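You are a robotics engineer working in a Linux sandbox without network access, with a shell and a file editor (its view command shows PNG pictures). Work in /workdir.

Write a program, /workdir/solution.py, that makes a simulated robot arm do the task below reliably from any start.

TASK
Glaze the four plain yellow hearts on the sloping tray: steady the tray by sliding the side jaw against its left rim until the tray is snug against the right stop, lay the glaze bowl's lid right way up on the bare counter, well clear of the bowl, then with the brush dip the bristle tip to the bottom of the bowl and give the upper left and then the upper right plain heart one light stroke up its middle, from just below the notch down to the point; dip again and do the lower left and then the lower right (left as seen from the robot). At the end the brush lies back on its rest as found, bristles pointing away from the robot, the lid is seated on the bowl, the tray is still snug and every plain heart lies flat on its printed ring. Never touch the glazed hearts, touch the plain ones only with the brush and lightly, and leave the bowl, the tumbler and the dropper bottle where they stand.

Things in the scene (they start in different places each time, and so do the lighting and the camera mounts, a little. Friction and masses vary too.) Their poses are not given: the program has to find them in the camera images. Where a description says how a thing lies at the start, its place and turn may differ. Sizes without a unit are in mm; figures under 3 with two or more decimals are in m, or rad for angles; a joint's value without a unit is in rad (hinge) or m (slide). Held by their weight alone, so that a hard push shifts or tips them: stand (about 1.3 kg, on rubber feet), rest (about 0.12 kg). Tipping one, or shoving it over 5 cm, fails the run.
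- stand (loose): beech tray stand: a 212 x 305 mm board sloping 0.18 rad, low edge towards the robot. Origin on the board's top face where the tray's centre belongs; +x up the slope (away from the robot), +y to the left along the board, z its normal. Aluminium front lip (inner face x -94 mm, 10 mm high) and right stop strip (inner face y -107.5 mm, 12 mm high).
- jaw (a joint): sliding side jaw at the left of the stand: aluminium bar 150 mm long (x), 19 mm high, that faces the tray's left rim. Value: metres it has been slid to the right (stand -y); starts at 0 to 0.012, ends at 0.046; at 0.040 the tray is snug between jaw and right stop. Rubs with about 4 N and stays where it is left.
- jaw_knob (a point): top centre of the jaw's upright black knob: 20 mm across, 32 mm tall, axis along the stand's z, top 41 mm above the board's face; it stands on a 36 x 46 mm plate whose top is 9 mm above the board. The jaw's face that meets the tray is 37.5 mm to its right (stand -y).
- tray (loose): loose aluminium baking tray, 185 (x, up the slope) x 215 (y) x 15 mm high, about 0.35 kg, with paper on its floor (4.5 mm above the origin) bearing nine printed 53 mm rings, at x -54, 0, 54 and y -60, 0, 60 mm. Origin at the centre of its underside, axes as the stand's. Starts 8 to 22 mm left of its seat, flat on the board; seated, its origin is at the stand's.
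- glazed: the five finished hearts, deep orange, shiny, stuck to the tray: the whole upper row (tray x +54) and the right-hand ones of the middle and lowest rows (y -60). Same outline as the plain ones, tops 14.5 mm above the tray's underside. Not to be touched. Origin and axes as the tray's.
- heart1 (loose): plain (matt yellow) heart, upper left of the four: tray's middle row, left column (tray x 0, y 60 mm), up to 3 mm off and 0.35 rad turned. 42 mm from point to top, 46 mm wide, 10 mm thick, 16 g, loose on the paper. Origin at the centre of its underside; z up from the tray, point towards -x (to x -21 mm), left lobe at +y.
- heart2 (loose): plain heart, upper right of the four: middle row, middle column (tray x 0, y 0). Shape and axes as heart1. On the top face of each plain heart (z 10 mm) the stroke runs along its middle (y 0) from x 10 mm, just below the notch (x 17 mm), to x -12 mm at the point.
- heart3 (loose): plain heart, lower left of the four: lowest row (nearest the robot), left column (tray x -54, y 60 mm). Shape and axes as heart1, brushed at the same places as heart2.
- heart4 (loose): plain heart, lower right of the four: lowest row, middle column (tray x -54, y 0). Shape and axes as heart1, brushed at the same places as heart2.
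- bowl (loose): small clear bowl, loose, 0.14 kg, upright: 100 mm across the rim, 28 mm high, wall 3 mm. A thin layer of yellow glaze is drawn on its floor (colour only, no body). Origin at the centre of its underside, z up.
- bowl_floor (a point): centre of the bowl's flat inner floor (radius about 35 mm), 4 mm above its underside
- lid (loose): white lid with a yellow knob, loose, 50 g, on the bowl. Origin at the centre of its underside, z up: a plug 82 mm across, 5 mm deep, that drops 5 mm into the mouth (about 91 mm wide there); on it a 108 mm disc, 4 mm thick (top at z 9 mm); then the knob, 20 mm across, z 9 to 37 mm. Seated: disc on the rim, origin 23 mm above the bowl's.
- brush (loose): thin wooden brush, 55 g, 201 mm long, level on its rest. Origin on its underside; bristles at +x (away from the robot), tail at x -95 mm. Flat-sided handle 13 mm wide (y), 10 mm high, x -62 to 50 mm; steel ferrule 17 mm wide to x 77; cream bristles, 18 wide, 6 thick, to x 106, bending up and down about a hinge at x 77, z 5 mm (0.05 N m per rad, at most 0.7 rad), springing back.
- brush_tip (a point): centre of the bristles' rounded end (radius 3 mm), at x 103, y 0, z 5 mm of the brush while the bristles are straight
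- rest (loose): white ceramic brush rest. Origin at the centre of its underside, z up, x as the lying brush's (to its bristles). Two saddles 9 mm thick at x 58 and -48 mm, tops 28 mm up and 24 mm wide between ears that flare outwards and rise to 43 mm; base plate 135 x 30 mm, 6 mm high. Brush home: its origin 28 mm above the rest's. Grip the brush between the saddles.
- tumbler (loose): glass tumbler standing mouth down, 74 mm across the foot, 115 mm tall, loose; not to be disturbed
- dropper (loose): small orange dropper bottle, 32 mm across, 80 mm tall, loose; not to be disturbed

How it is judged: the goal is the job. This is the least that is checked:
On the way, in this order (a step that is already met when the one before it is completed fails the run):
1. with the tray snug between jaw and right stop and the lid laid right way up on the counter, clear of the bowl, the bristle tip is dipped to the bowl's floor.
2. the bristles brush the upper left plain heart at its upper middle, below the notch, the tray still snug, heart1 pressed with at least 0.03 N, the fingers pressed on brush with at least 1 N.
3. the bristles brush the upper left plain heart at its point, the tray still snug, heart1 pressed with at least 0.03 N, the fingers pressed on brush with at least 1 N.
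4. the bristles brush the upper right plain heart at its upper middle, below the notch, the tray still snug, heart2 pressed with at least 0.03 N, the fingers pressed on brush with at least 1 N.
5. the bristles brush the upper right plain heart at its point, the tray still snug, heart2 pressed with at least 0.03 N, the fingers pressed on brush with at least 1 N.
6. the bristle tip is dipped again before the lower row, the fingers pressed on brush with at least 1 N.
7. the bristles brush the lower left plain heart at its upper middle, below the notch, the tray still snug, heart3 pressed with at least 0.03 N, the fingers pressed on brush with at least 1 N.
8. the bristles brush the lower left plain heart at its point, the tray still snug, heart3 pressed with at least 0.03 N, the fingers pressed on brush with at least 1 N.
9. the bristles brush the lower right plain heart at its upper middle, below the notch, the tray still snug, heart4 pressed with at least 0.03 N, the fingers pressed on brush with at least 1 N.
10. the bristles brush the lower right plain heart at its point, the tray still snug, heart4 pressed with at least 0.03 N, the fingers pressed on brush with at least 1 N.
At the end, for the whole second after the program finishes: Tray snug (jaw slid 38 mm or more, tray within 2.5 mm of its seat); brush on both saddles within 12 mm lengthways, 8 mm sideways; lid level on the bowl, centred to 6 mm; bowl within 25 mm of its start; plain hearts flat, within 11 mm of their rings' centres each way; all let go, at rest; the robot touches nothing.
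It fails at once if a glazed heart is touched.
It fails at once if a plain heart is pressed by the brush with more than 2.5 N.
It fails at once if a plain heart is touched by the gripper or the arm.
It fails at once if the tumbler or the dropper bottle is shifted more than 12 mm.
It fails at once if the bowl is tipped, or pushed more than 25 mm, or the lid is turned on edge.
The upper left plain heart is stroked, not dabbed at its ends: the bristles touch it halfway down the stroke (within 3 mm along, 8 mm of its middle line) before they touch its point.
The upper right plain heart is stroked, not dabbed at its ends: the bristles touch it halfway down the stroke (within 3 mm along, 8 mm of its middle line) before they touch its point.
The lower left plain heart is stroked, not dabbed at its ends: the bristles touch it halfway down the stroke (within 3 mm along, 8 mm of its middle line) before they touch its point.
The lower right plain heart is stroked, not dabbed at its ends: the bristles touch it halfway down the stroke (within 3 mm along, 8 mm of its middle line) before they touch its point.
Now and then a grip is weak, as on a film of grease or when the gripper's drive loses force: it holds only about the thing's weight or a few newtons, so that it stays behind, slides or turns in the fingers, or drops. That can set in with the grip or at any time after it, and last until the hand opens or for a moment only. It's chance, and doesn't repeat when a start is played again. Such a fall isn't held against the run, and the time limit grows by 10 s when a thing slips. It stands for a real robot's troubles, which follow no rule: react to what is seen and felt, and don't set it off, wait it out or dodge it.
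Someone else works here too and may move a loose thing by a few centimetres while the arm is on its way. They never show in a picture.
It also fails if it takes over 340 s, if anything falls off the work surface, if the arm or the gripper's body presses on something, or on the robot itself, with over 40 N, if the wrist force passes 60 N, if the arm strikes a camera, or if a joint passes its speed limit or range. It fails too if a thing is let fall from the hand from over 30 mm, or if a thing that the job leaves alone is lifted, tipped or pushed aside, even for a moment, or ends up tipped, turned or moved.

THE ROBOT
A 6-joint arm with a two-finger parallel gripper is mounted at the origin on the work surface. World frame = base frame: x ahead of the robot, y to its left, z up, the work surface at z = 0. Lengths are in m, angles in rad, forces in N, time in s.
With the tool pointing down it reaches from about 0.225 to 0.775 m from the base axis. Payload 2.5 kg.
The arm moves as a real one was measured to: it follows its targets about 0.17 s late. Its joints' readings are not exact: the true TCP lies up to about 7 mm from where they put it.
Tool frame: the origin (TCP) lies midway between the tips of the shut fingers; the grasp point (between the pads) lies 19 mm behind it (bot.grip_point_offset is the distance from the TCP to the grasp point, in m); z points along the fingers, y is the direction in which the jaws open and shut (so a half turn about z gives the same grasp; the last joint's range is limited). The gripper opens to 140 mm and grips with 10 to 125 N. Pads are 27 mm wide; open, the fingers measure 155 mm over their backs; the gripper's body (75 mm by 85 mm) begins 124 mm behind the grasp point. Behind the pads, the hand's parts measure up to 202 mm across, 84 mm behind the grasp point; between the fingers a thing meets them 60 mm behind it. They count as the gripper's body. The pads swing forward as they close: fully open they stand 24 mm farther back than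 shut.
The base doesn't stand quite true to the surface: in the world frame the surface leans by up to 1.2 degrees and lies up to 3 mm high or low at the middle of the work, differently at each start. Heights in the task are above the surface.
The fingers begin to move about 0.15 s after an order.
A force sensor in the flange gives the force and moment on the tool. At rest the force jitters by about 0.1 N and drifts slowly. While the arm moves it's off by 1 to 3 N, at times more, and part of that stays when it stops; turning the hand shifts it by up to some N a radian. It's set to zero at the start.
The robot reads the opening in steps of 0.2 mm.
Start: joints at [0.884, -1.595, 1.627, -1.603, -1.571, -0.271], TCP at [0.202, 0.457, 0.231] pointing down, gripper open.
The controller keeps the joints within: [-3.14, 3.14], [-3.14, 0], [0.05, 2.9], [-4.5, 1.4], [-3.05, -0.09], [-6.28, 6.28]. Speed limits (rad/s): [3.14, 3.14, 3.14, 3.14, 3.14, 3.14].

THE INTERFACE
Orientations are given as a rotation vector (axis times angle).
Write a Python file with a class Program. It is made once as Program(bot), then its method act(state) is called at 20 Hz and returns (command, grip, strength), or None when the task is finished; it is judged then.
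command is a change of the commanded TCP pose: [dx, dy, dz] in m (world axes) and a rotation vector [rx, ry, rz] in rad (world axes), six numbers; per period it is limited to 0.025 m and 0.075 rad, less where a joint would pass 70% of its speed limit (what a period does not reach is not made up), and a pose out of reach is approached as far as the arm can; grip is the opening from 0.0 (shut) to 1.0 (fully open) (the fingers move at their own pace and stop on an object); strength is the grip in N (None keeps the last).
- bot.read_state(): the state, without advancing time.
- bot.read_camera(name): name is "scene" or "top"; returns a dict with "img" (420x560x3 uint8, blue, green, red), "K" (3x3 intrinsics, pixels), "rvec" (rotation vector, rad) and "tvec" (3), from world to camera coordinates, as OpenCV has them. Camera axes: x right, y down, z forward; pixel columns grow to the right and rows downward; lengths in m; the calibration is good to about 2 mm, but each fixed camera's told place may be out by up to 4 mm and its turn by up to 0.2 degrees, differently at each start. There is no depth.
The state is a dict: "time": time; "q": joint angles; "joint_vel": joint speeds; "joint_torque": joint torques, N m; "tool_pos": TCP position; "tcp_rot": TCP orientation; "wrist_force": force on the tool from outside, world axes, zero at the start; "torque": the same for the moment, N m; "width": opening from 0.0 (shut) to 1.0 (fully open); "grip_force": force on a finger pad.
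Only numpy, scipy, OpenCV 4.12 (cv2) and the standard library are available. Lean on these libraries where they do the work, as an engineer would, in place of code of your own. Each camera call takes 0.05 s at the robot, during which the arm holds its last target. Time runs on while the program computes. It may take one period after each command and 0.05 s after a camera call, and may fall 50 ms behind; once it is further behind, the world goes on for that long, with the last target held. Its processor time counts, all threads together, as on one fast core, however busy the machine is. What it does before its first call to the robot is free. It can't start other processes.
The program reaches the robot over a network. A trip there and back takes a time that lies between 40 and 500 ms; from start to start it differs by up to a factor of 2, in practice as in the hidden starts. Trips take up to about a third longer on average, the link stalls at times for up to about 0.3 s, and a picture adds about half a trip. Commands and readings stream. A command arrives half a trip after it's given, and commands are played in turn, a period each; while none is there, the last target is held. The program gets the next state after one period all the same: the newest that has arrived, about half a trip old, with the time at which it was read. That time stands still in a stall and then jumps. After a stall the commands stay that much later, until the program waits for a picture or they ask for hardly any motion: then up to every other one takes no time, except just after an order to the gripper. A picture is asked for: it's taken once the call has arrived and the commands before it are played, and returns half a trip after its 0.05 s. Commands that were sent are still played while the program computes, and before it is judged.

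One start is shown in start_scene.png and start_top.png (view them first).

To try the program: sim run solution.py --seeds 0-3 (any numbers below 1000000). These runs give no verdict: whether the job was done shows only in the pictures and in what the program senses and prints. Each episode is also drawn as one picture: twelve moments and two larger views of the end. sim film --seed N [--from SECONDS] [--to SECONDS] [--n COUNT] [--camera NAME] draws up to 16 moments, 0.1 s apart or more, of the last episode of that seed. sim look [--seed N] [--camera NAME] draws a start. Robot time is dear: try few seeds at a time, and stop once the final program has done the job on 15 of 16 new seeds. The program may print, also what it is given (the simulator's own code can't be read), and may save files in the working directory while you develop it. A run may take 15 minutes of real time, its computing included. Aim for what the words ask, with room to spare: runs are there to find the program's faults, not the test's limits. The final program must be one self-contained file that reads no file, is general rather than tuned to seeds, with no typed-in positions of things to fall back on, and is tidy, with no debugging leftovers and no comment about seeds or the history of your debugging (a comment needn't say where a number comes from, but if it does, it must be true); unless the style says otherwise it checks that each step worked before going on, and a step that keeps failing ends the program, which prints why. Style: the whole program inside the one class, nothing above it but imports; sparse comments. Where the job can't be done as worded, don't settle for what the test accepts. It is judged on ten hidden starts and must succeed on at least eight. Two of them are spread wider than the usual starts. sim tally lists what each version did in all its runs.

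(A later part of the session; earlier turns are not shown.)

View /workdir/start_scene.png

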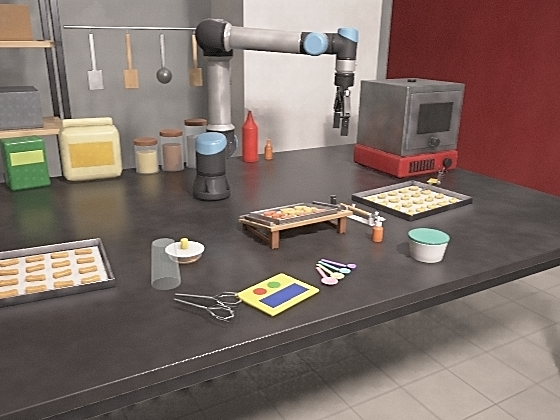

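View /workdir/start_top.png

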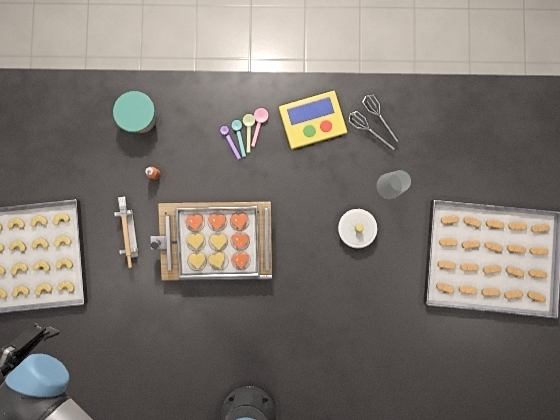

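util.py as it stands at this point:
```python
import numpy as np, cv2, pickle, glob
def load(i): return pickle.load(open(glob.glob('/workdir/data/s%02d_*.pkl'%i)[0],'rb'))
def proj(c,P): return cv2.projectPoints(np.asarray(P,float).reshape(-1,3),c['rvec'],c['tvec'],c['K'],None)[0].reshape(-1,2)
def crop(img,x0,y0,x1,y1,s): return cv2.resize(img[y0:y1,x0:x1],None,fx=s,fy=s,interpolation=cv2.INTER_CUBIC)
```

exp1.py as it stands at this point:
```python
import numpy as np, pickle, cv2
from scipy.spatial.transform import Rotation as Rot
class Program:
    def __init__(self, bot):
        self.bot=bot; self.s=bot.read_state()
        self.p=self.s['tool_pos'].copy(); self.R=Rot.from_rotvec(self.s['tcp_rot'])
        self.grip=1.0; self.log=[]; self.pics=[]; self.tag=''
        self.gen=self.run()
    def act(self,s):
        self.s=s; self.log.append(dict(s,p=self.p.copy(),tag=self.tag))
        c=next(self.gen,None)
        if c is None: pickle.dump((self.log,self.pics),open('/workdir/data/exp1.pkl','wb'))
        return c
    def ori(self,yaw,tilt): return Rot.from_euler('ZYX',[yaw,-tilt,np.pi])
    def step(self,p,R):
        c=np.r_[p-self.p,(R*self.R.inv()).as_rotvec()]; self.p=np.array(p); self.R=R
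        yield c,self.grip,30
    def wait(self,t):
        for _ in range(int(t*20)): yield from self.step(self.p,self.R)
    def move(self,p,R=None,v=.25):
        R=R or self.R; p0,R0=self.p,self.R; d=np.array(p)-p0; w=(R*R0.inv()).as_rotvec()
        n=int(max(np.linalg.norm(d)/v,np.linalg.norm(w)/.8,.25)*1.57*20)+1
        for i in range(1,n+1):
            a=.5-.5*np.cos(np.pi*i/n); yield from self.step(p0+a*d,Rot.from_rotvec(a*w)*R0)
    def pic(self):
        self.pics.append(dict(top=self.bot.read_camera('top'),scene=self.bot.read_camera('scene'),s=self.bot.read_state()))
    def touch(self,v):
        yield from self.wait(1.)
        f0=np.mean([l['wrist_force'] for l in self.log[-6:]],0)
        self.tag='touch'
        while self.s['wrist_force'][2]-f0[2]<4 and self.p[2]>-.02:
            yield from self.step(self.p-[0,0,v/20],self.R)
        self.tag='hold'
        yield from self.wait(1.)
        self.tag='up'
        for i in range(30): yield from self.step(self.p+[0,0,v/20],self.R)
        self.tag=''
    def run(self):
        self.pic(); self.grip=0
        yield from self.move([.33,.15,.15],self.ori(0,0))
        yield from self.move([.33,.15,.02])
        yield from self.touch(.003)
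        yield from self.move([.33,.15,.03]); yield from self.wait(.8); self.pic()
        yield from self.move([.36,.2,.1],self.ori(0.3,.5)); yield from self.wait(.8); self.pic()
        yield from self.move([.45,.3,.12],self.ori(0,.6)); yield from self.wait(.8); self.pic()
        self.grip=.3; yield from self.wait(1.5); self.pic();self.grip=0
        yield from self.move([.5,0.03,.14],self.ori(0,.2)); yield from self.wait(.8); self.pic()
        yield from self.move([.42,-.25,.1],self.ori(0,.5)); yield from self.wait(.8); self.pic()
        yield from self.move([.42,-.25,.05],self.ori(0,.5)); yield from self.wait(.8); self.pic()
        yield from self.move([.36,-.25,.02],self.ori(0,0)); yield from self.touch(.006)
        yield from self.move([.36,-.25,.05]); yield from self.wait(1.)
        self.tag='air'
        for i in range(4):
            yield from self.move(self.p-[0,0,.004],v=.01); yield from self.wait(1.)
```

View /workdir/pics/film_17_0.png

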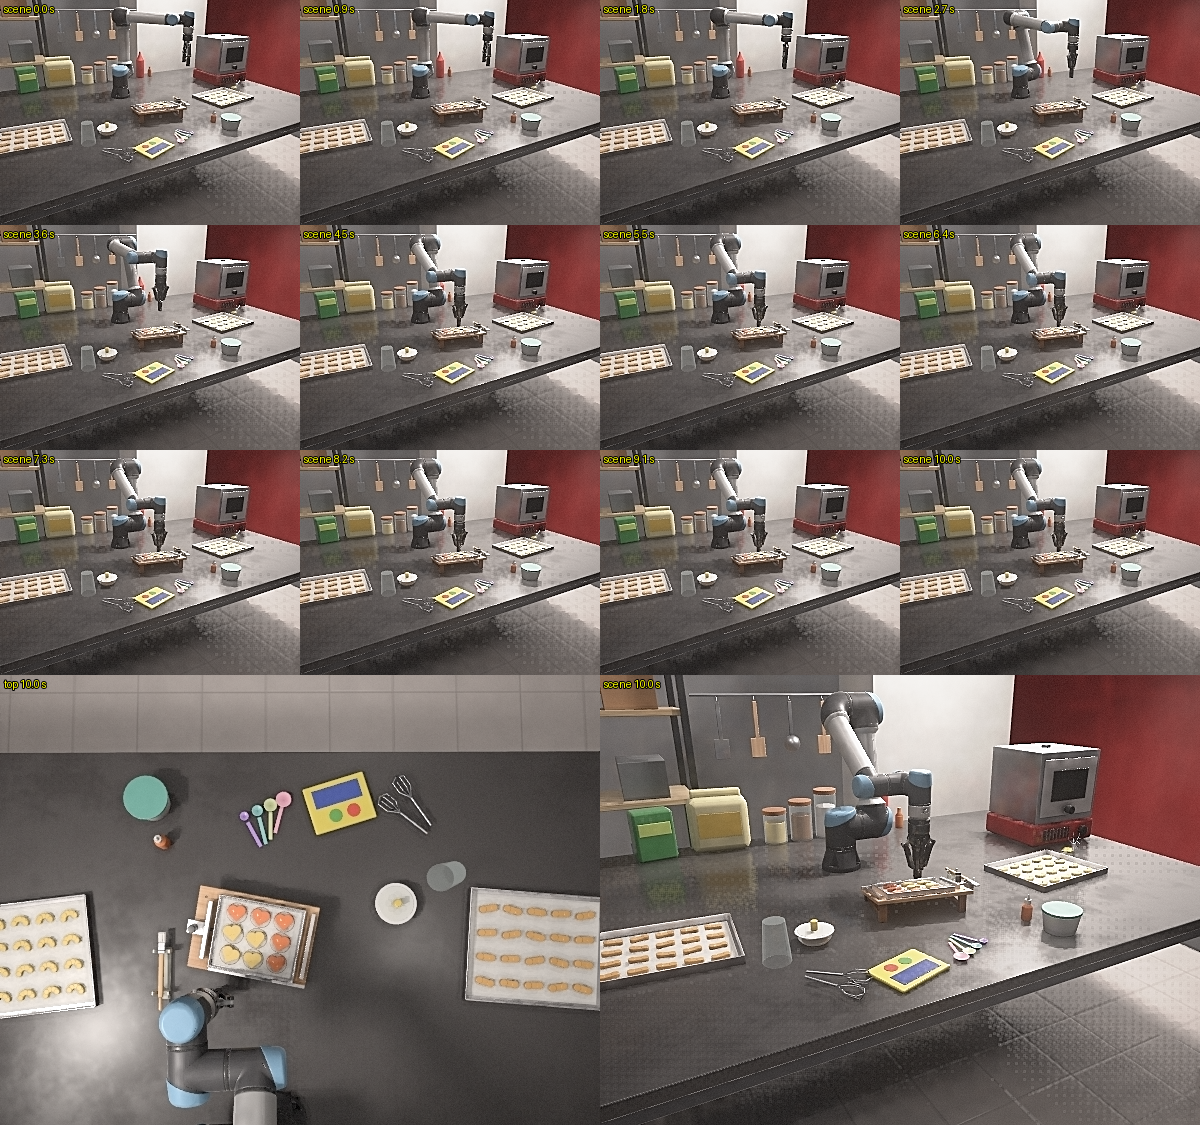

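```bash
cd /workdir; python3 - <<'E'
s=open('exp1.py').read()
s=s.replace("if c is None: pickle","if c is None: pickle")
a=s.index("    def touch"); 
s=s[:a]+'''    def touch(self,v,tag):
        yield from self.wait(1.)
        f0=np.mean([l['wrist_force'] for l in self.log[-6:]],0)
        self.tag=tag
        while self.s['wrist_force'][2]-f0[2]<2.5 and self.p[2]>-.04:
            yield from self.step(self.p-[0,0,v/20],self.R)
        for i in range(30): yield from self.step(self.p+[0,0,v/20],self.R)
        yield from self.wait(.6)
        self.tag=''
        pickle.dump((self.log,self.pics),open('/workdir/data/exp1.pkl','wb'))
    def run(self):
        self.pic(); self.grip=0
        yield from self.move([.33,.15,.15],self.ori(0,0))
        yield from self.move([.33,.15,.012])
        yield from self.touch(.001,'shut')
        z=self.p[2]
        yield from self.move([.33,.15,.03]); self.grip=.8; yield from self.wait(1.5)
        yield from self.move([.33,.15,z-.008]);yield from self.touch(.001,'open')
        yield from self.move([.33,.15,.05]); self.grip=0;yield from self.wait(1)
        yield from self.move([.36,.2,.1],self.ori(0.3,.5)); yield from self.wait(.8); self.pic()
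        yield from self.move([.45,.3,.12],self.ori(0,.6)); yield from self.wait(.8); self.pic()
        self.grip=.3; yield from self.wait(1.5); self.pic();self.grip=0
        yield from self.move([.5,0.03,.14],self.ori(0,.2)); yield from self.wait(.8); self.pic()
        yield from self.move([.42,-.25,.1],self.ori(0,.5)); yield from self.wait(.8); self.pic()
        yield from self.move([.42,-.25,.05],self.ori(0,.6)); yield from self.wait(.8); self.pic()
        yield from self.move([.42,-.25,.022]); yield from self.touch(.0015,'tilt')
        yield from self.move([.42,-.25,.05],self.ori(0,0)); yield from self.wait(1.); self.pic()
        self.tag='air'
        for i in range(3):
            yield from self.move(self.p-[0,0,.004],v=.01); yield from self.wait(1.)
'''
s=s.replace("yield c,self.grip,30","yield c,self.grip,10")
open('exp1.py','w').write(s)
E
sim run exp1.py --seeds 0; python3 -c "
from util import *
np.set_printoptions(precision=3,suppress=True,linewidth=200)
log,pics=pickle.load(open('data/exp1.pkl','rb'))
for i,l in enumerate(log):
  near=any(x['tag']!=l['tag'] for x in log[i:i+52]) and l['tag']
  if i%(2 if near else 12 if l['tag'] else 30)==0: print('%.2f'%l['time'],l['tag'],'%.2f'%(l['p'][2]*1e3),((l['tool_pos']-l['p'])*1e3).round(2),l['wrist_force'].round(2),l['torque'],round(l['width'],3),round(l['grip_force'],1))
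cv2.imwrite('m.png',np.vstack([np.hstack([p['top']['img'] for p in pics[i:i+4]]) for i in (0,4)]+[np.hstack([p['scene']['img'] for p in pics[4:8]])]))
"
```

```text
seed 0: ran (64.59 s)
  peaks (forces smoothed over 0.04 s; joint_speed as a share of its limit): {'wrist_N': 20.15, 'joint_speed': 0.31}
seed 0 drawn, picture: /workdir/pics/film_18_0.png
1 run
0.00  231.19 [0. 0. 0.] [0. 0. 0.] [-0.    -0.001  0.   ] 1.0 0.0
2.47  171.92 [-40.83  99.46  26.45] [ 2.45 -0.42  0.05] [-0.023 -0.07  -0.009] 0.0 0.0
3.92  28.14 [  0.19   0.27 114.85] [ 4.71 -4.2   0.45] [-0.168 -0.156 -0.055] 0.0 0.0
5.74 shut 11.40 [-0.01  0.    0.52] [ 4.85 -4.4   0.18] [-0.161 -0.153 -0.047] 0.0 0.0
6.34 shut 10.80 [-0.01  0.01  0.53] [ 4.85 -4.45 -0.18] [-0.16  -0.16  -0.066] 0.0 0.0
6.97 shut 10.20 [0.   0.   0.52] [ 4.28 -4.45  0.  ] [-0.162 -0.15  -0.055] 0.0 0.0
7.53 shut 9.60 [-0.    0.01  0.57] [ 4.72 -4.35 -0.07] [-0.158 -0.165 -0.054] 0.0 0.0
8.17 shut 9.00 [-0.01  0.01  0.51] [ 4.72 -4.23  0.11] [-0.173 -0.165 -0.052] 0.0 0.0
8.77 shut 8.40 [0.   0.01 0.5 ] [ 4.82 -4.34  0.02] [-0.168 -0.161 -0.059] 0.0 0.0
8.94 shut 8.20 [ 0.01 -0.    0.54] [ 4.95 -4.46  0.12] [-0.17  -0.169 -0.053] 0.0 0.0
9.03 shut 8.10 [-0.01  0.    0.53] [ 4.81 -4.45  0.41] [-0.173 -0.159 -0.048] 0.0 0.0
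9.13 shut 8.00 [-0.   -0.    0.54] [ 4.59 -4.35  0.22] [-0.164 -0.166 -0.06 ] 0.0 0.0
9.20 shut 7.90 [-0.    0.01  0.58] [ 4.32 -4.45  1.03] [-0.166 -0.067 -0.052] 0.0 0.5
9.34 shut 7.90 [0.04 0.02 0.51] [ 1.98 -4.57  6.54] [-0.22   0.751 -0.035] 0.0 3.2
9.45 shut 8.00 [0.05 0.02 0.37] [ 0.09 -4.81 10.37] [-0.272  1.361 -0.048] 0.0 5.1
9.55 shut 8.10 [0.08 0.03 0.27] [-1.48 -4.96 13.85] [-0.322  1.854 -0.049] 0.0 6.8
9.66 shut 8.20 [0.09 0.03 0.15] [-2.73 -5.41 16.29] [-0.357  2.284 -0.047] 0.0 8.1
9.76 shut 8.30 [0.08 0.04 0.02] [-4.   -5.51 18.95] [-0.412  2.683 -0.041] 0.0 9.3
9.86 shut 8.40 [ 0.08  0.03 -0.07] [-3.68 -5.25 17.03] [-0.405  2.445 -0.044] 0.0 8.5
9.95 shut 8.50 [ 0.07  0.02 -0.15] [-1.97 -5.13 14.84] [-0.371  2.042 -0.036] 0.0 7.2
10.06 shut 8.60 [ 0.06  0.03 -0.22] [ 0.03 -4.71 11.23] [-0.314  1.507 -0.039] 0.0 5.4
10.17 shut 8.70 [ 0.04  0.03 -0.3 ] [ 0.91 -4.79  7.73] [-0.268  0.976 -0.044] 0.0 3.7
10.26 shut 8.80 [ 0.02  0.03 -0.38] [ 2.13 -4.63  5.25] [-0.219  0.59  -0.045] 0.0 2.5
10.35 shut 8.90 [ 0.02  0.01 -0.44] [ 3.84 -4.74  2.03] [-0.178  0.127 -0.052] -0.0 0.9
10.44 shut 9.00 [ 0.01  0.01 -0.47] [ 4.55 -4.34  0.62] [-0.168 -0.142 -0.047] -0.0 0.1
10.54 shut 9.10 [-0.    0.01 -0.51] [ 4.8  -4.41  0.26] [-0.171 -0.155 -0.06 ] -0.0 0.0
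10.66 shut 9.20 [-0.    0.   -0.51] [ 5.05 -4.72  0.28] [-0.174 -0.165 -0.055] -0.0 0.0
10.77 shut 9.30 [ 0.    0.01 -0.51] [ 4.56 -4.32  0.48] [-0.162 -0.169 -0.055] -0.0 0.0
10.84 shut 9.35 [ 0.    0.01 -0.49] [ 4.81 -4.42  0.25] [-0.169 -0.167 -0.051] -0.0 0.0
10.94 shut 9.35 [-0.02  0.01 -0.42] [ 4.78 -4.59  0.27] [-0.167 -0.163 -0.057] -0.0 0.0
11.01 shut 9.35 [ 0.    0.   -0.31] [ 4.7  -4.42  0.15] [-0.169 -0.165 -0.051] -0.0 0.0
11.16 shut 9.35 [ 0.    0.   -0.13] [ 4.32 -4.46  0.16] [-0.167 -0.174 -0.06 ] -0.0 0.0
11.24 shut 9.35 [-0.    0.   -0.06] [ 4.72 -4.44 -0.29] [-0.17 -0.16 -0.06] -0.0 0.0
11.34 shut 9.35 [-0.    0.   -0.02] [ 4.59 -4.26 -0.21] [-0.173 -0.15  -0.046] -0.0 0.0
11.46  10.14 [ 0.01  0.   -0.77] [ 4.84 -4.57  0.2 ] [-0.171 -0.158 -0.068] -0.0 0.0
12.96  30.00 [-0.01  0.   -0.  ] [ 4.92 -4.28 -0.17] [-0.177 -0.16  -0.054] 0.8 0.0
14.43  1.35 [-0.02 -0.01  0.15] [ 4.72 -4.93 -0.3 ] [-0.169 -0.16  -0.06 ] 0.8 0.0
14.76 open 1.30 [-0.01  0.01  0.05] [ 4.72 -4.63  0.06] [-0.176 -0.168 -0.055] 0.8 0.0
15.36 open 0.70 [-0.01 -0.    0.47] [ 4.7  -4.75  0.11] [-0.183 -0.156 -0.05 ] 0.8 0.0
15.96 open 0.10 [0.   0.01 0.52] [ 4.58 -4.53  0.07] [-0.163 -0.165 -0.052] 0.8 0.0
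16.57 open -0.50 [-0.01  0.    0.5 ] [ 4.84 -4.14  0.17] [-0.161 -0.168 -0.053] 0.8 0.0
17.13 open -1.10 [-0.    0.01  0.53] [ 4.67 -4.36  0.26] [-0.171 -0.165 -0.053] 0.8 0.0
17.74 open -1.70 [0.   0.   0.51] [ 4.26 -4.62  0.1 ] [-0.161 -0.162 -0.043] 0.8 0.0
18.37 open -2.30 [-0.01  0.01  0.49] [ 4.44 -4.7   0.08] [-0.168 -0.162 -0.05 ] 0.8 0.0
18.96 open -2.90 [-0.    0.01  0.5 ] [ 4.62 -4.72  0.23] [-0.174 -0.169 -0.05 ] 0.8 0.0
19.49 open -3.50 [-0.01  0.01  0.56] [ 4.97 -4.86  0.06] [-0.178 -0.172 -0.062] 0.8 0.0
20.17 open -4.10 [0.   0.01 0.51] [ 4.65 -4.31  0.36] [-0.155 -0.168 -0.059] 0.8 0.0
20.73 open -4.70 [-0.    0.01  0.54] [ 4.61 -4.18  0.1 ] [-0.162 -0.168 -0.067] 0.8 0.0
20.96 open -4.90 [-0.    0.    0.51] [ 4.97 -4.41  0.27] [-0.16  -0.168 -0.062] 0.8 0.0
21.06 open -5.00 [-0.01  0.    0.52] [ 4.79 -4.57  0.27] [-0.177 -0.172 -0.056] 0.8 0.0
21.16 open -5.10 [-0.    0.01  0.55] [ 4.79 -4.57  0.04] [-0.155 -0.166 -0.059] 0.8 0.0
21.23 open -5.20 [-0.    0.01  0.59] [ 5.14 -4.65  0.05] [-0.163 -0.17  -0.061] 0.8 0.0
21.37 open -5.30 [0.03 0.02 0.58] [ 3.22 -4.74  3.89] [-0.113  0.306  0.038] 0.8 1.8
21.44 open -5.20 [0.06 0.05 0.46] [ 2.08 -5.1   6.51] [-0.087  0.642  0.112] 0.8 3.0
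21.56 open -5.10 [0.09 0.08 0.31] [ 0.6  -5.68  9.85] [-0.056  1.15   0.195] 0.8 4.7
21.67 open -5.00 [0.11 0.08 0.16] [-0.76 -6.17 12.83] [-0.034  1.62   0.27 ] 0.8 6.4
21.77 open -4.90 [0.13 0.12 0.03] [-2.   -6.39 16.07] [-0.01   2.071  0.364] 0.8 7.9
21.85 open -4.80 [ 0.13  0.11 -0.09] [-2.36 -6.84 16.53] [-0.022  2.15   0.369] 0.8 8.1
21.92 open -4.70 [ 0.12  0.11 -0.17] [-2.19 -6.64 15.59] [-0.042  2.004  0.347] 0.8 7.6
22.02 open -4.60 [ 0.12  0.1  -0.24] [-1.09 -6.32 13.52] [-0.064  1.747  0.297] 0.8 6.7
22.15 open -4.50 [ 0.1   0.07 -0.29] [-0.01 -5.63  9.72] [-0.112  1.236  0.205] 0.8 4.8
22.15 open -4.40 [ 0.1   0.07 -0.39] [-0.01 -5.63  9.72] [-0.112  1.236  0.205] 0.8 4.8
22.37 open -4.30 [ 0.04  0.03 -0.4 ] [ 3.41 -4.31  3.51] [-0.139  0.273  0.022] 0.8 1.5
22.47 open -4.20 [ 0.02  0.01 -0.47] [ 4.07 -4.43  1.05] [-0.165  0.003 -0.023] 0.8 0.6
22.55 open -4.10 [ 0.02  0.02 -0.54] [ 4.4  -4.37  0.39] [-0.16  -0.088 -0.038] 0.8 0.3
22.61 open -4.00 [-0.    0.01 -0.62] [ 4.39 -4.11  0.24] [-0.163 -0.147 -0.047] 0.8 0.1
22.71 open -3.90 [-0.01  0.01 -0.61] [ 5.19 -4.05  0.11] [-0.171 -0.176 -0.058] 0.8 0.0
22.85 open -3.80 [ 0.   -0.   -0.52] [ 4.96 -4.   -0.01] [-0.158 -0.177 -0.053] 0.8 0.0
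22.95 open -3.80 [ 0.   -0.   -0.41] [ 4.79 -4.09  0.08] [-0.152 -0.176 -0.053] 0.8 0.0
23.05 open -3.80 [ 0.01  0.   -0.3 ] [ 4.57 -4.26  0.33] [-0.169 -0.169 -0.059] 0.8 0.0
23.16 open -3.80 [-0.    0.01 -0.2 ] [ 4.48 -4.23  0.29] [-0.168 -0.173 -0.052] 0.8 0.0
23.26 open -3.80 [-0.  -0.  -0.1] [ 4.76 -4.35  0.03] [-0.159 -0.168 -0.062] 0.8 0.0
23.36 open -3.80 [ 0.01  0.01 -0.03] [ 4.82 -4.3   0.2 ] [-0.162 -0.164 -0.044] 0.8 0.0
23.47 open -3.80 [-0.01  0.   -0.01] [ 4.68 -4.41 -0.04] [-0.166 -0.157 -0.061] 0.8 0.0
24.95  50.93 [-0.56 -0.92 -0.93] [ 4.7  -4.35 -0.46] [-0.163 -0.164 -0.057] 0.0 0.0
26.45  100.00 [-2.17 -3.69 -3.82] [ 3.58 -3.32  2.35] [-0.302  0.692 -0.076] 0.0 0.0
29.18  120.00 [-45.   -51.71  -9.48] [ 3.61 -4.45  2.93] [-0.246  0.829 -0.124] 0.0 0.0
31.81  120.00 [ 0.   -0.    0.01] [ 3.69 -4.09  3.75] [-0.094  0.914 -0.11 ] 0.3 0.0
34.39  131.34 [-20.31 110.98  -8.39] [ 3.15 -4.07  2.61] [-0.058  0.84  -0.077] 0.0 0.0
35.86  140.00 [-0.1   0.82 -0.06] [ 4.23 -4.38  1.18] [-0.178  0.222 -0.085] 0.0 0.0
38.58  105.56 [ 30.82 106.87  15.16] [ 4.5  -3.98  2.17] [-0.136  0.489 -0.089] 0.0 0.0
41.19  65.43 [-0.01 -0.   34.57] [ 4.34 -4.04  2.97] [-0.126  0.758 -0.104] 0.0 0.0
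43.75  22.00 [ 0.05 -0.1  26.41] [ 3.38 -4.35  4.33] [-0.11   0.87  -0.123] 0.0 0.0
44.99 tilt 21.48 [-0.01 -0.01  0.53] [ 3.67 -4.42  3.51] [-0.123  0.929 -0.111] 0.0 0.0
45.56 tilt 20.58 [0.   0.01 0.84] [ 3.71 -4.67  3.58] [-0.119  0.931 -0.117] 0.0 0.0
46.18 tilt 19.68 [-0.    0.    0.84] [ 3.81 -4.41  3.47] [-0.114  0.924 -0.123] 0.0 0.0
46.77 tilt 18.78 [-0.01 -0.    0.85] [ 3.71 -4.42  3.55] [-0.115  0.921 -0.119] 0.0 0.0
47.33 tilt 17.88 [-0.    0.01  0.92] [ 3.88 -4.45  3.95] [-0.108  0.927 -0.121] 0.0 0.0
47.98 tilt 16.98 [-0.    0.01  0.83] [ 4.03 -4.68  3.51] [-0.111  0.92  -0.131] 0.0 0.0
48.56 tilt 16.08 [0.   0.   0.88] [ 4.07 -4.51  3.61] [-0.123  0.917 -0.127] 0.0 0.0
49.19 tilt 15.18 [-0.01 -0.    0.83] [ 3.74 -4.12  3.7 ] [-0.106  0.916 -0.106] 0.0 0.0
49.78 tilt 14.28 [0.   0.01 0.85] [ 3.84 -4.28  3.91] [-0.104  0.91  -0.121] 0.0 0.0
50.36 tilt 13.38 [-0.01  0.01  0.87] [ 4.14 -4.75  3.59] [-0.116  0.91  -0.131] 0.0 0.0
50.98 tilt 12.48 [ 0.01 -0.    0.86] [ 4.11 -4.53  3.62] [-0.112  0.913 -0.113] 0.0 0.0
51.55 tilt 11.58 [-0.    0.01  0.95] [ 3.98 -4.22  3.64] [-0.113  0.926 -0.112] 0.0 0.0
52.17 tilt 10.68 [-0.    0.    0.93] [ 4.25 -4.65  3.4 ] [-0.132  0.928 -0.124] 0.0 0.0
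52.26 tilt 10.53 [-0.    0.01  0.94] [ 4.05 -4.73  3.09] [-0.128  0.929 -0.128] 0.0 0.0
52.33 tilt 10.38 [-0.    0.02  0.98] [ 3.8  -4.51  3.57] [-0.119  0.914 -0.13 ] 0.0 0.1
52.48 tilt 10.23 [ 0.04 -0.03  0.99] [ 2.88 -4.06  5.72] [ 0.039  0.844 -0.012] -0.0 1.0
52.58 tilt 10.23 [ 0.07 -0.05  0.88] [ 2.12 -3.31  7.08] [0.202 0.81  0.079] -0.0 1.9
52.67 tilt 10.38 [ 0.1  -0.08  0.65] [ 1.31 -3.23  8.52] [0.365 0.814 0.188] -0.0 2.8
52.78 tilt 10.53 [ 0.14 -0.12  0.41] [-0.22 -2.26 10.86] [0.59  0.79  0.317] -0.0 3.8
52.85 tilt 10.68 [ 0.16 -0.14  0.21] [-0.91 -1.86 12.38] [0.717 0.782 0.404] -0.0 4.5
52.95 tilt 10.83 [ 0.19 -0.17 -0.02] [-3.53 -0.79 15.87] [1.06  0.854 0.618] -0.0 6.2
53.08 tilt 10.98 [ 0.22 -0.19 -0.25] [-6.21  0.8  19.71] [1.514 0.962 0.895] -0.0 8.1
53.15 tilt 11.13 [ 0.22 -0.21 -0.37] [-6.15  0.91 19.16] [1.473 0.97  0.879] -0.0 7.8
53.25 tilt 11.28 [ 0.2  -0.18 -0.47] [-4.04 -0.33 16.53] [1.19  0.911 0.704] -0.0 6.5
53.36 tilt 11.43 [ 0.17 -0.14 -0.56] [-1.55 -1.44 12.93] [0.836 0.846 0.466] -0.0 4.8
53.48 tilt 11.58 [ 0.14 -0.11 -0.62] [-0.13 -2.37 10.67] [0.572 0.837 0.312] -0.0 3.5
53.58 tilt 11.73 [ 0.11 -0.08 -0.68] [ 0.95 -2.81  8.52] [0.373 0.843 0.195] -0.0 2.6
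53.67 tilt 11.88 [ 0.08 -0.08 -0.74] [ 1.93 -3.32  7.36] [0.225 0.864 0.099] -0.0 1.8
53.77 tilt 12.03 [ 0.05 -0.03 -0.81] [ 2.57 -3.88  5.26] [0.073 0.881 0.001] -0.0 1.0
53.86 tilt 12.18 [ 0.02 -0.02 -0.87] [ 3.68 -4.38  4.04] [-0.039  0.9   -0.079] -0.0 0.4
53.95 tilt 12.33 [-0.   -0.   -0.93] [ 4.39 -4.45  3.41] [-0.128  0.931 -0.123] 0.0 0.0
54.08 tilt 12.40 [-0.    0.01 -0.82] [ 4.05 -4.53  3.27] [-0.121  0.924 -0.123] 0.0 0.0
54.18 tilt 12.40 [-0.    0.01 -0.67] [ 3.77 -4.66  3.67] [-0.123  0.921 -0.126] 0.0 0.0
54.27 tilt 12.40 [-0.    0.   -0.54] [ 4.12 -4.93  3.9 ] [-0.121  0.927 -0.126] 0.0 0.0
54.37 tilt 12.40 [-0.    0.01 -0.39] [ 3.98 -4.29  3.63] [-0.112  0.927 -0.127] 0.0 0.0
54.46 tilt 12.40 [-0.   -0.   -0.25] [ 3.98 -4.33  3.12] [-0.119  0.915 -0.116] 0.0 0.0
54.58 tilt 12.40 [-0.    0.01 -0.08] [ 3.92 -4.3   3.62] [-0.122  0.923 -0.12 ] 0.0 0.0
55.70  49.84 [ -0.09  -0.12 -22.69] [ 4.31 -4.68  1.47] [-0.167  0.523 -0.101] 0.0 0.0
58.14 air 49.50 [-0.01  0.01  0.51] [ 4.91 -4.61 -0.  ] [-0.184 -0.154 -0.062] 0.0 0.0
58.74 air 46.00 [-0.   -0.    2.66] [ 4.51 -4.2   0.18] [-0.173 -0.146 -0.059] 0.0 0.0
59.32 air 46.00 [-0.01  0.01  0.02] [ 4.82 -4.43  0.04] [-0.185 -0.161 -0.046] 0.0 0.0
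59.91 air 44.24 [-0.01  0.    1.77] [ 4.81 -4.27  0.22] [-0.17  -0.156 -0.056] 0.0 0.0
60.53 air 42.00 [-0.01  0.01  1.51] [ 4.95 -4.58  0.03] [-0.19  -0.157 -0.061] 0.0 0.0
61.13 air 42.00 [-0.01  0.01  0.01] [ 4.87 -4.82  0.07] [-0.186 -0.165 -0.067] 0.0 0.0
61.65 air 38.86 [-0.    0.01  3.14] [ 4.83 -4.79  0.19] [-0.191 -0.16  -0.062] 0.0 0.0
62.26 air 38.00 [-0.01  0.01  1.04] [ 4.33 -4.29  0.38] [-0.181 -0.143 -0.055] 0.0 0.0
62.90 air 38.00 [ 0.01 -0.    0.01] [ 4.46 -4.84  0.12] [-0.181 -0.14  -0.061] 0.0 0.0
```

```bash
cd /workdir; python3 -c "
from util import *
log,pics=pickle.load(open('data/exp1.pkl','rb'))
cv2.imwrite('m.png',np.vstack([np.hstack([p['top']['img'] for p in pics[i:i+3]]) for i in (1,4)]))
rows=[]
for c in ('top','scene'):
  r=[]
  for p in pics[1:7]:
    u=proj(p[c],p['s']['tool_pos'])[0]; x,y=u.round().astype(int)
    im=crop(p[c]['img'],x-25,y-25,x+25,y+35,6); cv2.circle(im,tuple(((u-[x-25,y-25]+.5)*6).astype(int)),2,(0,0,255),-1); r.append(im)
  rows.append(np.hstack(r))
cv2.imwrite('m2.png',np.vstack(rows))
"
```

View /workdir/m.png

View /workdir/m2.png

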